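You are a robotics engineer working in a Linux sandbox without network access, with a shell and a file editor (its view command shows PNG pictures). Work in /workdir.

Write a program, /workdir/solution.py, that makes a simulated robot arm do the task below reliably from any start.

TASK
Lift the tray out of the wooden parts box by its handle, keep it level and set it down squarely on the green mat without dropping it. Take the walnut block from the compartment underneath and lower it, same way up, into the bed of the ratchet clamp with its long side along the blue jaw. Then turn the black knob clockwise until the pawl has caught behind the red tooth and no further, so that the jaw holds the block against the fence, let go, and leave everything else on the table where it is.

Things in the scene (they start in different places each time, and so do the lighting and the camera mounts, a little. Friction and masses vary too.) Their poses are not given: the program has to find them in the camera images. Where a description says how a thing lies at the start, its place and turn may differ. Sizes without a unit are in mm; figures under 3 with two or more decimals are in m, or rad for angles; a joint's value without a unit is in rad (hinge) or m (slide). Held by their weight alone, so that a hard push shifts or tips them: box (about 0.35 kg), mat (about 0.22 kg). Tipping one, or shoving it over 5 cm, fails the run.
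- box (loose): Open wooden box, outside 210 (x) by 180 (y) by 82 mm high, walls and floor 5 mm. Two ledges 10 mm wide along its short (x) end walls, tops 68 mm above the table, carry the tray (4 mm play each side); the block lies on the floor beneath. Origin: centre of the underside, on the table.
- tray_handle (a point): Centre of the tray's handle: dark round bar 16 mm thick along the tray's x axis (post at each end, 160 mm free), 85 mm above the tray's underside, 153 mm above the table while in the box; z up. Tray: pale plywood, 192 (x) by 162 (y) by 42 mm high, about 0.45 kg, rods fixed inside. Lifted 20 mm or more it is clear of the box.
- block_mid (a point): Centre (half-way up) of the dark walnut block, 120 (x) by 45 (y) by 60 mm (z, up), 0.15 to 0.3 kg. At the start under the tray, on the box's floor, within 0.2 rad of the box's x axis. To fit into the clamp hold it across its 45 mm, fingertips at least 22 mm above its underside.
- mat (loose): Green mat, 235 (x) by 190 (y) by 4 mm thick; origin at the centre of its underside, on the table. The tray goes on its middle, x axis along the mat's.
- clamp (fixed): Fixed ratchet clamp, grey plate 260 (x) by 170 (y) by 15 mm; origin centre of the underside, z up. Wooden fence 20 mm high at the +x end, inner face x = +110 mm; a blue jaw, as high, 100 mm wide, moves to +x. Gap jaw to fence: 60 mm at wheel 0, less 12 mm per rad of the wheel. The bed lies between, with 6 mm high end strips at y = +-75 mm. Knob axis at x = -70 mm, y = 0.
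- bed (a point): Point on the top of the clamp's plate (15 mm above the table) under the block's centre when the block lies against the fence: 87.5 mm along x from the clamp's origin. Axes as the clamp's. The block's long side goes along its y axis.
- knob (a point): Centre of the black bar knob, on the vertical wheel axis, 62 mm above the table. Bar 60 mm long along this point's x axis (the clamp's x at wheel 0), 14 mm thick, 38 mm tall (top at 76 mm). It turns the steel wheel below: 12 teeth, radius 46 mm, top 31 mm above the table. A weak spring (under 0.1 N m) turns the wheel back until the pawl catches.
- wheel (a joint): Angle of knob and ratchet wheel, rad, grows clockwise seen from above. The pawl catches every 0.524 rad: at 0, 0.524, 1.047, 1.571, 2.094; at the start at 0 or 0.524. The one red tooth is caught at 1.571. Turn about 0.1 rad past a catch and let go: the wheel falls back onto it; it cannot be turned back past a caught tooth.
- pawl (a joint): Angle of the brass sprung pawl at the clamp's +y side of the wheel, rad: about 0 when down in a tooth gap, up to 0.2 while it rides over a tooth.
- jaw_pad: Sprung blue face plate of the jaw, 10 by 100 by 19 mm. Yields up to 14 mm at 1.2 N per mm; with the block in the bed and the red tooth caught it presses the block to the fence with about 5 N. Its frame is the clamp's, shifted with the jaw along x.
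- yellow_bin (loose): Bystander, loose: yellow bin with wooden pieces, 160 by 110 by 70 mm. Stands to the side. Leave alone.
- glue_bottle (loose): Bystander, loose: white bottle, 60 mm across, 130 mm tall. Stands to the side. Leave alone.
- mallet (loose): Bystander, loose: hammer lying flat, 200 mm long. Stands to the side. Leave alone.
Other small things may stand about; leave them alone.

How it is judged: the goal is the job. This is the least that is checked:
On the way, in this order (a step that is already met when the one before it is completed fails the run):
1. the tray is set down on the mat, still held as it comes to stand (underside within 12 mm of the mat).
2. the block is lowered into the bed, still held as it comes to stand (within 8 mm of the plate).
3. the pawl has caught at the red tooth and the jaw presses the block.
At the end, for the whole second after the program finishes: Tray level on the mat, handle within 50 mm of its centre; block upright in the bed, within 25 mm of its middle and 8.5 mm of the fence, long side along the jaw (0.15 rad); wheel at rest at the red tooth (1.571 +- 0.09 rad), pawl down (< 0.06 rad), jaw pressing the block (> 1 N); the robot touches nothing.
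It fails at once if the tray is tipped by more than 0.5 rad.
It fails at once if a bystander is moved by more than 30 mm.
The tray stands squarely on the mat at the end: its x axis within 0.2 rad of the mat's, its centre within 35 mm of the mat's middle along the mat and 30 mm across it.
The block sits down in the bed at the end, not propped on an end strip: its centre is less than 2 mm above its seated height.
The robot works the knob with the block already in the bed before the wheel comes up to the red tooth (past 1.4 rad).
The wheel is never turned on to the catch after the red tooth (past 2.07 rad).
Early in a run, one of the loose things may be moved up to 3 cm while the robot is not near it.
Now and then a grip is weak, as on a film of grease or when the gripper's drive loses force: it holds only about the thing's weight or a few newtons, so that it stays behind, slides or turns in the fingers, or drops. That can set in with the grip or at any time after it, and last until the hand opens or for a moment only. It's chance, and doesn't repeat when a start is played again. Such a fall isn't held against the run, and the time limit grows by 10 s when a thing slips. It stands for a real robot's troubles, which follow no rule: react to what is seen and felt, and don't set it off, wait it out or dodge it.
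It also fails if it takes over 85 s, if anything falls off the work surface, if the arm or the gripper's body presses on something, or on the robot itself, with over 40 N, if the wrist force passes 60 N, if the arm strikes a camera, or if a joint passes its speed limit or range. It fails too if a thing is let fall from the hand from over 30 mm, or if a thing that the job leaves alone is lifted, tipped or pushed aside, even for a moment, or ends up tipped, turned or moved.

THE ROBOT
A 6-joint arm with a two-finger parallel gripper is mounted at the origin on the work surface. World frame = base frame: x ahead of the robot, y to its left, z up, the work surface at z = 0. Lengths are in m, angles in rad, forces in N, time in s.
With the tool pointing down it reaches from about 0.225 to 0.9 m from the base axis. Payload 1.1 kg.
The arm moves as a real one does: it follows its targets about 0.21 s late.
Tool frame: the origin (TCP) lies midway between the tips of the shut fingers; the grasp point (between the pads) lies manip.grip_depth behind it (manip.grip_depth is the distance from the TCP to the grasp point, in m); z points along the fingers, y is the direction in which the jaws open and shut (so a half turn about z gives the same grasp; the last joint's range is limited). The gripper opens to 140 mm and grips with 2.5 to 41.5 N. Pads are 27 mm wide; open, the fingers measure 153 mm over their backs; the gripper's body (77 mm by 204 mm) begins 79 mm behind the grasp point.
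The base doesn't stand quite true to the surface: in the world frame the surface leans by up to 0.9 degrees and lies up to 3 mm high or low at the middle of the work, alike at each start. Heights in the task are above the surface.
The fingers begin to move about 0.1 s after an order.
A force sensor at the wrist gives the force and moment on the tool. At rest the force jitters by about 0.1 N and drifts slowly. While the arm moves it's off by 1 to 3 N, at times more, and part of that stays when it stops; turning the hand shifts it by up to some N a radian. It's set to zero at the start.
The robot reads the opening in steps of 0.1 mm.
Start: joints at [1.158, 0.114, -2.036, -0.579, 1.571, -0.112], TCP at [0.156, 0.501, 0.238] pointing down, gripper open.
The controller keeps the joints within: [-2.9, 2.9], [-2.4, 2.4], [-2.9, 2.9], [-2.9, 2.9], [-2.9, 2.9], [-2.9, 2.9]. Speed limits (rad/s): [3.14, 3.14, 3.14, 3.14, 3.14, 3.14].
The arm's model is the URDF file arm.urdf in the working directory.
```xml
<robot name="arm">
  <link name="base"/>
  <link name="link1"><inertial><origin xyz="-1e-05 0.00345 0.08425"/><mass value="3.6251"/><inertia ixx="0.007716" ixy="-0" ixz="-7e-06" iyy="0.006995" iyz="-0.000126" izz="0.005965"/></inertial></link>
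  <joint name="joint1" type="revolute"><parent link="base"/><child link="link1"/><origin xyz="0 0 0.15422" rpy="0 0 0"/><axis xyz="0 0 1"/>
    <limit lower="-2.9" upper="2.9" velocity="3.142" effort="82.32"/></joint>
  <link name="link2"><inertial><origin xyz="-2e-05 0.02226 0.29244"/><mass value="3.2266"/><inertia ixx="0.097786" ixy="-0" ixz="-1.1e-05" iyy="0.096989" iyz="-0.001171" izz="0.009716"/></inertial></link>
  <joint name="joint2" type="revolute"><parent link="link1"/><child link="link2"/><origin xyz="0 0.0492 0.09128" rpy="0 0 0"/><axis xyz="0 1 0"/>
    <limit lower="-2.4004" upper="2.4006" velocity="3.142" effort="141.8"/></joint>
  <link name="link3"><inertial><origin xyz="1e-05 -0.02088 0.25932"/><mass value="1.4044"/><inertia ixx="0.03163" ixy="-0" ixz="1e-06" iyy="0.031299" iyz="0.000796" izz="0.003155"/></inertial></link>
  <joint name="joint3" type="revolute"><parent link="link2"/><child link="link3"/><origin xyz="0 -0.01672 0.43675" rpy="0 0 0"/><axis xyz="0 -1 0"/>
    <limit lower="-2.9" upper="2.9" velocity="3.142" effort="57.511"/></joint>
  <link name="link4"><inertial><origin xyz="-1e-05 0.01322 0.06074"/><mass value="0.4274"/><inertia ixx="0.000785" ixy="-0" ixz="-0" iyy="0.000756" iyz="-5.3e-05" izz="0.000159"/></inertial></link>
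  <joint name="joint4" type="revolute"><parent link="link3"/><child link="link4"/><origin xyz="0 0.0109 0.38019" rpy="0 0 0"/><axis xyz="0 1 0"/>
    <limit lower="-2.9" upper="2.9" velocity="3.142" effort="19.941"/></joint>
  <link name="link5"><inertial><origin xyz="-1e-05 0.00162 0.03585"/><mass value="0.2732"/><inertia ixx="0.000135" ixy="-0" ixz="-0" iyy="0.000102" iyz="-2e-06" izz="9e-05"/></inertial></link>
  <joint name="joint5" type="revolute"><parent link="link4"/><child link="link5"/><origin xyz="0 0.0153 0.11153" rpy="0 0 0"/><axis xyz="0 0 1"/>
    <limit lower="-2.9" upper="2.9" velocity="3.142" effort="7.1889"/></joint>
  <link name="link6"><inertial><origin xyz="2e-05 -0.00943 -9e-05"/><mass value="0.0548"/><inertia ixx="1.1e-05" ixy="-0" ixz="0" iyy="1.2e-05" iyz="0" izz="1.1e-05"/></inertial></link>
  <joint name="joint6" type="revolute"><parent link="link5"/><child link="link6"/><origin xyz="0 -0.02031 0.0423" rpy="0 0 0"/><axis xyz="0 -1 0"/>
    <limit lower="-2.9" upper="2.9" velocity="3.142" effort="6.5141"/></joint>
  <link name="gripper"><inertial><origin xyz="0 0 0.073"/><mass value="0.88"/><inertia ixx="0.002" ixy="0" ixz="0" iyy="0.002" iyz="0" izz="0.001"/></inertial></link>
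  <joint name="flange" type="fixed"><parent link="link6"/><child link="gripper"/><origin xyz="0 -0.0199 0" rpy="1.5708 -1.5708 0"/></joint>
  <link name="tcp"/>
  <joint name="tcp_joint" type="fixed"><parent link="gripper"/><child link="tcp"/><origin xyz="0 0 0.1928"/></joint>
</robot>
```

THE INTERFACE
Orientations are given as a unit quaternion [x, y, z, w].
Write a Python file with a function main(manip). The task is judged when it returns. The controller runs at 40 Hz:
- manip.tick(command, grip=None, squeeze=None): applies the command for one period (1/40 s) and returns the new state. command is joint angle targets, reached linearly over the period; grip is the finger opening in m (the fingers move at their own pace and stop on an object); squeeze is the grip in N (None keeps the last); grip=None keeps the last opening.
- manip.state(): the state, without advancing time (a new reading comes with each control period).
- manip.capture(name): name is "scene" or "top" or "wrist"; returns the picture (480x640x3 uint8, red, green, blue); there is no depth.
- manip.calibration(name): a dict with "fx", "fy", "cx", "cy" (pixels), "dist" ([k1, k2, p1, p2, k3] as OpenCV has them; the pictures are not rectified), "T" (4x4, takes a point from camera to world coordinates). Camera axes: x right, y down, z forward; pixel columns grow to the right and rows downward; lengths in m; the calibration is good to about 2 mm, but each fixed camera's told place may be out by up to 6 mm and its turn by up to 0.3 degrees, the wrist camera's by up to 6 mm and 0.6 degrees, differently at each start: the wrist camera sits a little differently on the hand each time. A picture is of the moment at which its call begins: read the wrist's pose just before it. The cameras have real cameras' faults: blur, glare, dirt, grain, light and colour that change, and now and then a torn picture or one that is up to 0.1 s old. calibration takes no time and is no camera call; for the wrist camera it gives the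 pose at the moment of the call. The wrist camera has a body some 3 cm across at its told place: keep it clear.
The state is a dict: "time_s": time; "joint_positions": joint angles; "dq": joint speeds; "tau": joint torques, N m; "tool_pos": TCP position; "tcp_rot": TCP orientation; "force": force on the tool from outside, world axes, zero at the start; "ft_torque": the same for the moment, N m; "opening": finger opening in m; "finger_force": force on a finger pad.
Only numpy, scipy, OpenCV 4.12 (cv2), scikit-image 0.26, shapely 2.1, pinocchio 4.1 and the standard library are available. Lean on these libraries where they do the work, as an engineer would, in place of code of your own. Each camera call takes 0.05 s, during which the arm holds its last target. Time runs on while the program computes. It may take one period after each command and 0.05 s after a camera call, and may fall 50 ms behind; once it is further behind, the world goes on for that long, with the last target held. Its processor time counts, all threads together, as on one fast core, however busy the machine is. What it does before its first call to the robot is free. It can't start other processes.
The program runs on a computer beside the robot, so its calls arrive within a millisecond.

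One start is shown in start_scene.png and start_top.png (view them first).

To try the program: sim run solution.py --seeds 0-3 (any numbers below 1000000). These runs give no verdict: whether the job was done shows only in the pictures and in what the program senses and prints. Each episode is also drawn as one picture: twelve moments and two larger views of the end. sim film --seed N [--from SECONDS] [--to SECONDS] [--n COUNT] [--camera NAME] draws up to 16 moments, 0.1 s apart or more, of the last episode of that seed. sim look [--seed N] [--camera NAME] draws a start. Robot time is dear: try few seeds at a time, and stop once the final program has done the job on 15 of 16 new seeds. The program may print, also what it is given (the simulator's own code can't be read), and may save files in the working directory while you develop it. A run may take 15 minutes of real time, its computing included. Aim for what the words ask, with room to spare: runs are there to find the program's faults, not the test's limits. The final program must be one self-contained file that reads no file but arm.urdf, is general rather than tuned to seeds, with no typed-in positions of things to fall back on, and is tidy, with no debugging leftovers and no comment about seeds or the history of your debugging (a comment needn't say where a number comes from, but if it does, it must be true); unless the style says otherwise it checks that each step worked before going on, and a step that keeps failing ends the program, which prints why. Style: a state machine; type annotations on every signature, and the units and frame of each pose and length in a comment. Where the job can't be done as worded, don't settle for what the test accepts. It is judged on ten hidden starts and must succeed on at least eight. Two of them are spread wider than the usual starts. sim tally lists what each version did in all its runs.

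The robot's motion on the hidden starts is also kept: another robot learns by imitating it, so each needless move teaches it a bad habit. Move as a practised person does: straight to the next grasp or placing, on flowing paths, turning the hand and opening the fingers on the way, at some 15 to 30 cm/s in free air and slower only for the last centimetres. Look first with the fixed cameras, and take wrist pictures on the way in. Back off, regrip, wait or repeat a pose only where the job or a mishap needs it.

View /workdir/start_scene.png

View /workdir/start_top.png

```bash
cd /workdir; ls -la; cat arm.urdf | head -60; sim --help; sim run --help; sim film --help; sim look --help; nproc; which python python3
```

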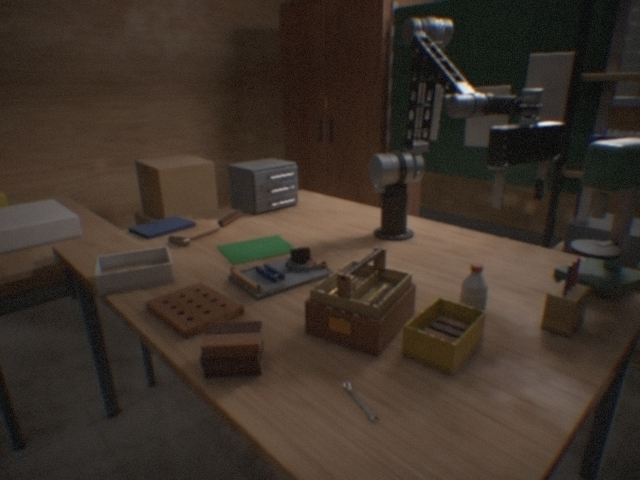

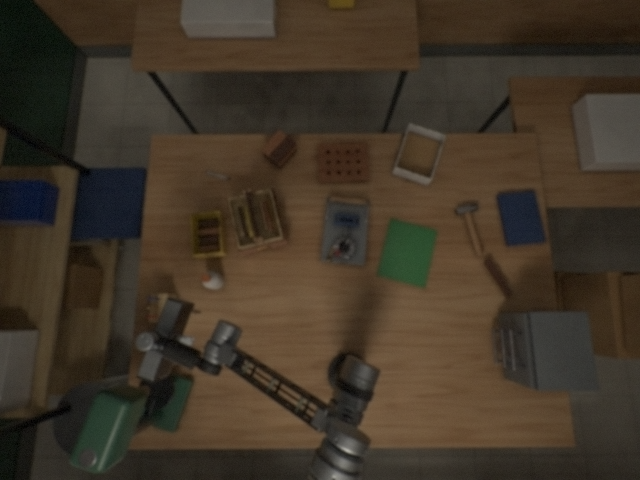

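```text
total 816
drwxr-xr-x  3 agent agent   4096 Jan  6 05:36 .
drwxr-xr-x 23 root  root    4096 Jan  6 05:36 ..
-rw-r--r--  1 agent agent   3032 Jan  1  1970 arm.urdf
drwxr-xr-x  2 agent agent   4096 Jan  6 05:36 pics
-rw-r--r--  1 agent agent 446048 Jan  1  1970 start_scene.png
-rw-r--r--  1 agent agent 370430 Jan  1  1970 start_top.png
<robot name="arm">
  <link name="base"/>
  <link name="link1"><inertial><origin xyz="-1e-05 0.00345 0.08425"/><mass value="3.6251"/><inertia ixx="0.007716" ixy="-0" ixz="-7e-06" iyy="0.006995" iyz="-0.000126" izz="0.005965"/></inertial></link>
  <joint name="joint1" type="revolute"><parent link="base"/><child link="link1"/><origin xyz="0 0 0.15422" rpy="0 0 0"/><axis xyz="0 0 1"/>
    <limit lower="-2.9" upper="2.9" velocity="3.142" effort="82.32"/></joint>
  <link name="link2"><inertial><origin xyz="-2e-05 0.02226 0.29244"/><mass value="3.2266"/><inertia ixx="0.097786" ixy="-0" ixz="-1.1e-05" iyy="0.096989" iyz="-0.001171" izz="0.009716"/></inertial></link>
  <joint name="joint2" type="revolute"><parent link="link1"/><child link="link2"/><origin xyz="0 0.0492 0.09128" rpy="0 0 0"/><axis xyz="0 1 0"/>
    <limit lower="-2.4004" upper="2.4006" velocity="3.142" effort="141.8"/></joint>
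  <link name="link3"><inertial><origin xyz="1e-05 -0.02088 0.25932"/><mass value="1.4044"/><inertia ixx="0.03163" ixy="-0" ixz="1e-06" iyy="0.031299" iyz="0.000796" izz="0.003155"/></inertial></link>
  <joint name="joint3" type="revolute"><parent link="link2"/><child link="link3"/><origin xyz="0 -0.01672 0.43675" rpy="0 0 0"/><axis xyz="0 -1 0"/>
    <limit lower="-2.9" upper="2.9" velocity="3.142" effort="57.511"/></joint>
  <link name="link4"><inertial><origin xyz="-1e-05 0.01322 0.06074"/><mass value="0.4274"/><inertia ixx="0.000785" ixy="-0" ixz="-0" iyy="0.000756" iyz="-5.3e-05" izz="0.000159"/></inertial></link>
  <joint name="joint4" type="revolute"><parent link="link3"/><child link="link4"/><origin xyz="0 0.0109 0.38019" rpy="0 0 0"/><axis xyz="0 1 0"/>
    <limit lower="-2.9" upper="2.9" velocity="3.142" effort="19.941"/></joint>
  <link name="link5"><inertial><origin xyz="-1e-05 0.00162 0.03585"/><mass value="0.2732"/><inertia ixx="0.000135" ixy="-0" ixz="-0" iyy="0.000102" iyz="-2e-06" izz="9e-05"/></inertial></link>
  <joint name="joint5" type="revolute"><parent link="link4"/><child link="link5"/><origin xyz="0 0.0153 0.11153" rpy="0 0 0"/><axis xyz="0 0 1"/>
    <limit lower="-2.9" upper="2.9" velocity="3.142" effort="7.1889"/></joint>
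  <link name="link6"><inertial><origin xyz="2e-05 -0.00943 -9e-05"/><mass value="0.0548"/><inertia ixx="1.1e-05" ixy="-0" ixz="0" iyy="1.2e-05" iyz="0" izz="1.1e-05"/></inertial></link>
  <joint name="joint6" type="revolute"><parent link="link5"/><child link="link6"/><origin xyz="0 -0.02031 0.0423" rpy="0 0 0"/><axis xyz="0 -1 0"/>
    <limit lower="-2.9" upper="2.9" velocity="3.142" effort="6.5141"/></joint>
  <link name="gripper"><inertial><origin xyz="0 0 0.073"/><mass value="0.88"/><inertia ixx="0.002" ixy="0" ixz="0" iyy="0.002" iyz="0" izz="0.001"/></inertial></link>
  <joint name="flange" type="fixed"><parent link="link6"/><child link="gripper"/><origin xyz="0 -0.0199 0" rpy="1.5708 -1.5708 0"/></joint>
  <link name="tcp"/>
  <joint name="tcp_joint" type="fixed"><parent link="gripper"/><child link="tcp"/><origin xyz="0 0 0.1928"/></joint>
</robot>usage: sim [-h] {run,look,film,tally} ...

positional arguments:
  {run,look,film,tally}

options:
  -h, --help            show this help message and exit
usage: sim run [-h] [--seeds SEEDS] [--film] program

positional arguments:
  program

options:
  -h, --help     show this help message and exit
  --seeds SEEDS
  --film
usage: sim film [-h] [--seed SEED] [--from START] [--to STOP] [--n N]
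                [--camera CAMERA]

options:
  -h, --help       show this help message and exit
  --seed SEED
  --from START
  --to STOP
  --n N
  --camera CAMERA
usage: sim look [-h] [--seed SEED] [--camera CAMERA]

options:
  -h, --help       show this help message and exit
  --seed SEED
  --camera CAMERA
4
/bin/python
/bin/python3
```

```bash
cd /workdir; ls pics; for s in 1 2 3; do sim look --seed $s; done; sim look --seed 1 --camera wrist; sim look --seed 1 --camera top; ls pics; sim tally
```

```text
picture: /workdir/pics/look_1.png
picture: /workdir/pics/look_2.png
picture: /workdir/pics/look_3.png
picture: /workdir/pics/look_4.png
picture: /workdir/pics/look_5.png
look_1.png
look_2.png
look_3.png
look_4.png
look_5.png
no runs yet
```

View /workdir/pics/look_1.png

View /workdir/pics/look_4.png

View /workdir/pics/look_5.png

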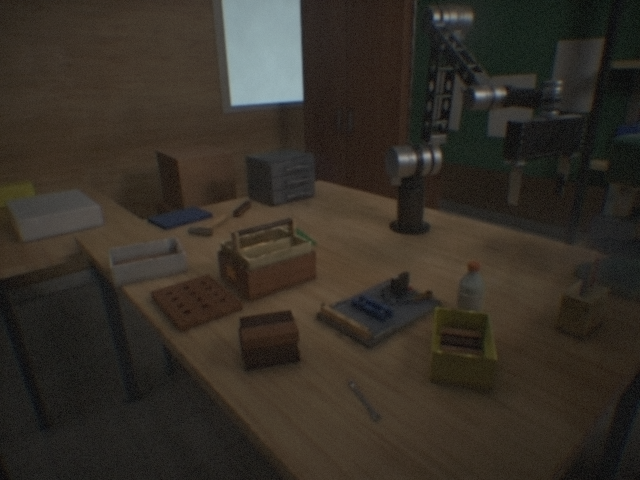

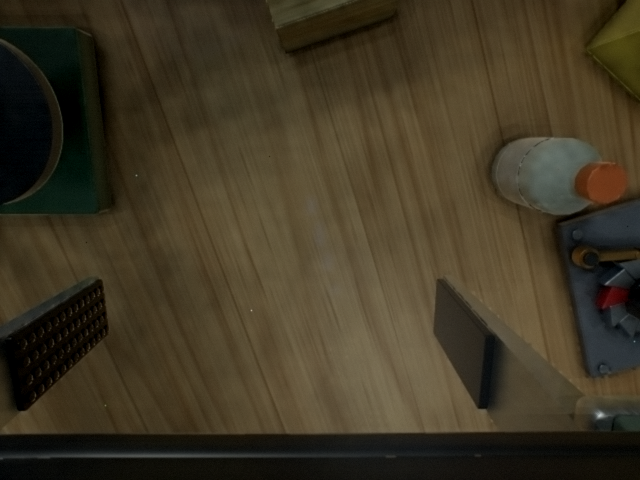

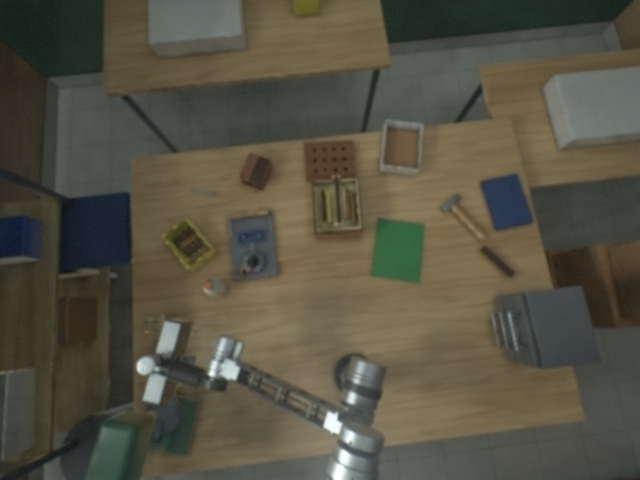

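```bash
cd /workdir; mkdir -p dev data; for s in $(seq 2 17); do sim look --seed $s --camera top; done >/dev/null
python - <<'E'
import cv2,numpy as np
ims=[cv2.imread(f'pics/look_{i}.png')[90:340,130:530] for i in range(6,22)]
ims=[np.clip(i*(110/i.mean()),0,255).astype('uint8') for i in ims]
cv2.imwrite('dev/m.png',np.vstack([np.hstack(ims[i*4:i*4+4]) for i in range(4)]))
E
cat > dev/probe0.py <<'E'
import pickle,time,os,numpy as np
def main(manip):
    d={'state':manip.state(),'gd':manip.grip_depth}
    print([a for a in dir(manip) if not a.startswith('_')], manip.grip_depth, manip.state())
    for n in ('top','scene','wrist'):
        d[n]=([manip.capture(n) for _ in range(3)],manip.calibration(n)); print(n,d[n][1])
    pickle.dump(d,open('/workdir/data/p0_%d.pkl'%time.time_ns(),'wb'))
E
time sim run dev/probe0.py --seeds 0-1; ls data
```

View /workdir/dev/m.png

```text
seed 0: ran (1.75 s)
  peaks (forces smoothed over 0.04 s; joint_speed as a share of its limit): {'wrist_N': 0.02, 'joint_speed': 0.0}
  printed:
    ['IKError', 'calibration', 'capture', 'grip_depth', 'state', 'tick'] 0.0115 {'time_s': 0.0, 'joint_positions': array([ 1.15798874,  0.11381679, -2.03698468, -0.57776046,  1.57079217,
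           -0.11200292]), 'dq': array([ 1.50879487e-03, -5.93096886e-04, -2.43132552e-03, -5.85685993e-04,
           -2.23828034e-03,  2.69409401e-06]), 'tau': array([ 1.75180410e-01, -1.45740170e+01,  1.02606954e+01, -2.15856982e+00,
            8.16251636e-03,  4.64629731e-03]), 'tool_pos': array([0.15523518, 0.50070499, 0.2377146 ]), 'tcp_rot': array([ 8.05073663e-01,  5.93173784e-01, -9.71276783e-04,  5.62382693e-04]), 'force': array([0., 0., 0.]), 'ft_torque': array([-5.03763123e-05, -7.08810808e-04,  4.28767029e-04]), 'finger_force': 0.0, 'opening': 0.13968}
    top {'fx': 348.24, 'fy': 348.24, 'cx': 324.1666666666667, 'cy': 243.71333333333334, 'dist': array([0., 0., 0., 0., 0.]), 'T': array([[ 0.01079928, -0.9791209 ,  0.2029917 ,  0.2080969 ],
           [-0.9998798 , -0.01283228, -0.00870171,  0.08039709],
           [ 0.01112487, -0.20287333, -0.97914179,  1.35098607],
           [ 0.        ,  0.        ,  0.        ,  1.        ]])}
    scene {'fx': 429.8, 'fy': 429.6, 'cx': 320.5, 'cy': 239.9, 'dist': array([-0.028 ,  0.0185,  0.    ,  0.    ,  0.    ]), 'T': array([[-0.74213062,  0.24434277, -0.6241304 ,  1.21730893],
           [ 0.67021926,  0.2608757 , -0.69480214,  0.91154255],
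           [-0.00694942, -0.93393816, -0.35736708,  0.54072383],
           [ 0.        ,  0.        ,  0.        ,  1.        ]])}
    wrist {'fx': 431.5466666666667, 'fy': 433.0933333333333, 'cx': 319.5, 'cy': 239.5, 'dist': array([-0.06536,  0.06   ,  0.     ,  0.     ,  0.     ]), 'T': array([[ 9.55155693e-01, -2.87961601e-01, -6.89617171e-02,
             1.90629121e-01],
           [-2.96104031e-01, -9.28836194e-01, -2.22678530e-01,
             5.60280535e-01],
           [ 6.87270017e-05,  2.33112508e-01, -9.72449769e-01,
             4.11383066e-01],
           [ 0.00000000e+00,  0.00000000e+00,  0.00000000e+00,
             1.00000000e+00]])}
seed 1: ran (1.75 s)
  peaks (forces smoothed over 0.04 s; joint_speed as a share of its limit): {'wrist_N': 0.02, 'joint_speed': 0.0}
  printed:
    ['IKError', 'calibration', 'capture', 'grip_depth', 'state', 'tick'] 0.0115 {'time_s': 0.0, 'joint_positions': array([ 1.15799006,  0.113818  , -2.03698652, -0.57776178,  1.57079254,
           -0.11199942]), 'dq': array([-0.0003418 ,  0.00071144, -0.00203663,  0.00041671,  0.00291134,
            0.00233772]), 'tau': array([ 1.77594142e-01, -1.45886128e+01,  1.02662044e+01, -2.15691683e+00,
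            2.04623578e-02,  1.05592808e-02]), 'tool_pos': array([0.15523423, 0.50070476, 0.2377133 ]), 'tcp_rot': array([ 8.05074307e-01,  5.93172908e-01, -9.72121659e-04,  5.62657496e-04]), 'force': array([0., 0., 0.]), 'ft_torque': array([0.00821552, 0.0054767 , 0.0030957 ]), 'finger_force': 0.0, 'opening': 0.13968}
    top {'fx': 348.24, 'fy': 348.24, 'cx': 324.1666666666667, 'cy': 243.71333333333334, 'dist': array([0., 0., 0., 0., 0.]), 'T': array([[-0.1162426 , -0.971106  ,  0.20842455,  0.20766147],
           [-0.99319713,  0.1122013 , -0.03115018,  0.10089213],
           [ 0.00686463, -0.21062764, -0.97754226,  1.33266329],
           [ 0.        ,  0.        ,  0.        ,  1.        ]])}
    scene {'fx': 429.8, 'fy': 429.6, 'cx': 320.5, 'cy': 239.9, 'dist': array([-0.028 ,  0.0185,  0.    ,  0.    ,  0.    ]), 'T': array([[-0.76085337,  0.2632863 , -0.59311253,  1.201457  ],
           [ 0.64794747,  0.25811538, -0.71661742,  0.93229306],
           [-0.03558408, -0.92954654, -0.36698365,  0.54077743],
           [ 0.        ,  0.        ,  0.        ,  1.        ]])}
    wrist {'fx': 431.5466666666667, 'fy': 433.0933333333333, 'cx': 319.5, 'cy': 239.5, 'dist': array([-0.06536,  0.06   ,  0.     ,  0.     ,  0.     ]), 'T': array([[ 9.55155693e-01, -2.87961601e-01, -6.89617171e-02,
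             1.90634732e-01],
           [-2.96104031e-01, -9.28836194e-01, -2.22678530e-01,
             5.60278046e-01],
           [ 6.87270017e-05,  2.33112508e-01, -9.72449769e-01,
             4.11388572e-01],
           [ 0.00000000e+00,  0.00000000e+00,  0.00000000e+00,
             1.00000000e+00]])}
2 run
p0_1799214508979503106.pkl
p0_1799214510482115410.pkl

real	0m8.410s
user	0m0.043s
sys	0m0.000s
```

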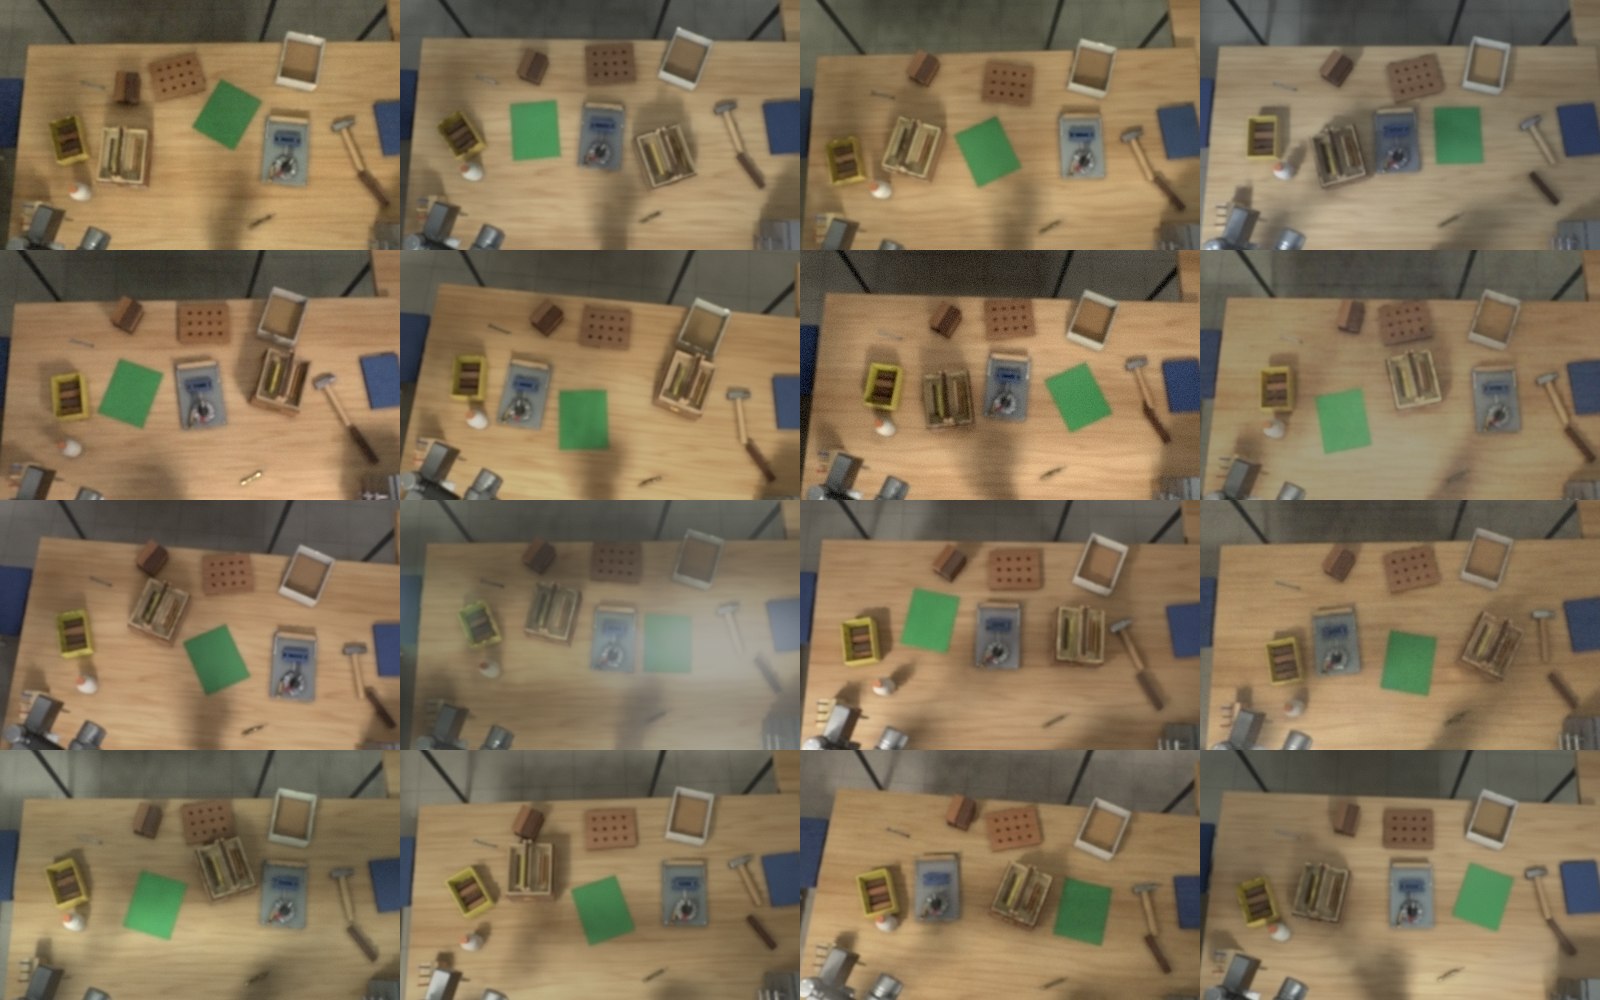

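```bash
cd /workdir; cat > dev/u.py <<'E'
import cv2,numpy as np,pickle,glob
def back(c,uv,z):
    K=np.array([[c['fx'],0,c['cx']],[0,c['fy'],c['cy']],[0,0,1]])
    n=cv2.undistortPoints(np.array(uv,float).reshape(-1,1,2),K,c['dist']).reshape(-1,2)
    d=np.c_[n,np.ones(len(n))]@c['T'][:3,:3].T;o=c['T'][:3,3]
    return o+d*((z-o[2])/d[:,2])[:,None]
E
cd dev; python - <<'E'
from u import *
from scipy.spatial.transform import Rotation as R
f=sorted(glob.glob('../data/p0*'))
d=pickle.load(open(f[0],'rb'));print(back(d['top'][1],[[256,219],[345,232],[408,253]],np.array([.1,.02,0])))
d=pickle.load(open(f[1],'rb'));print(back(d['top'][1],[[336,205],[254,246],[398,250]],np.array([.1,.02,0])))
s=d['state'];T=np.eye(4);T[:3,:3]=R.from_quat(s['tcp_rot']).as_matrix();T[:3,3]=s['tool_pos'];print((np.linalg.inv(T)@d['wrist'][1]['T']).round(4))
E
```

```text
[[ 0.59141567  0.29948876  0.1       ]
 [ 0.524491   -0.02677081  0.02      ]
 [ 0.41749724 -0.26197916  0.        ]]
[[ 0.61654821  0.02642883  0.1       ]
 [ 0.47137323  0.34136106  0.02      ]
 [ 0.46660441 -0.22402422  0.        ]]
[[ 2.000e-04 -9.730e-01 -2.309e-01  6.700e-02]
 [ 1.000e+00  1.000e-04  4.000e-04  1.610e-02]
 [-3.000e-04 -2.309e-01  9.730e-01 -1.738e-01]
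 [ 0.000e+00  0.000e+00  0.000e+00  1.000e+00]]
```

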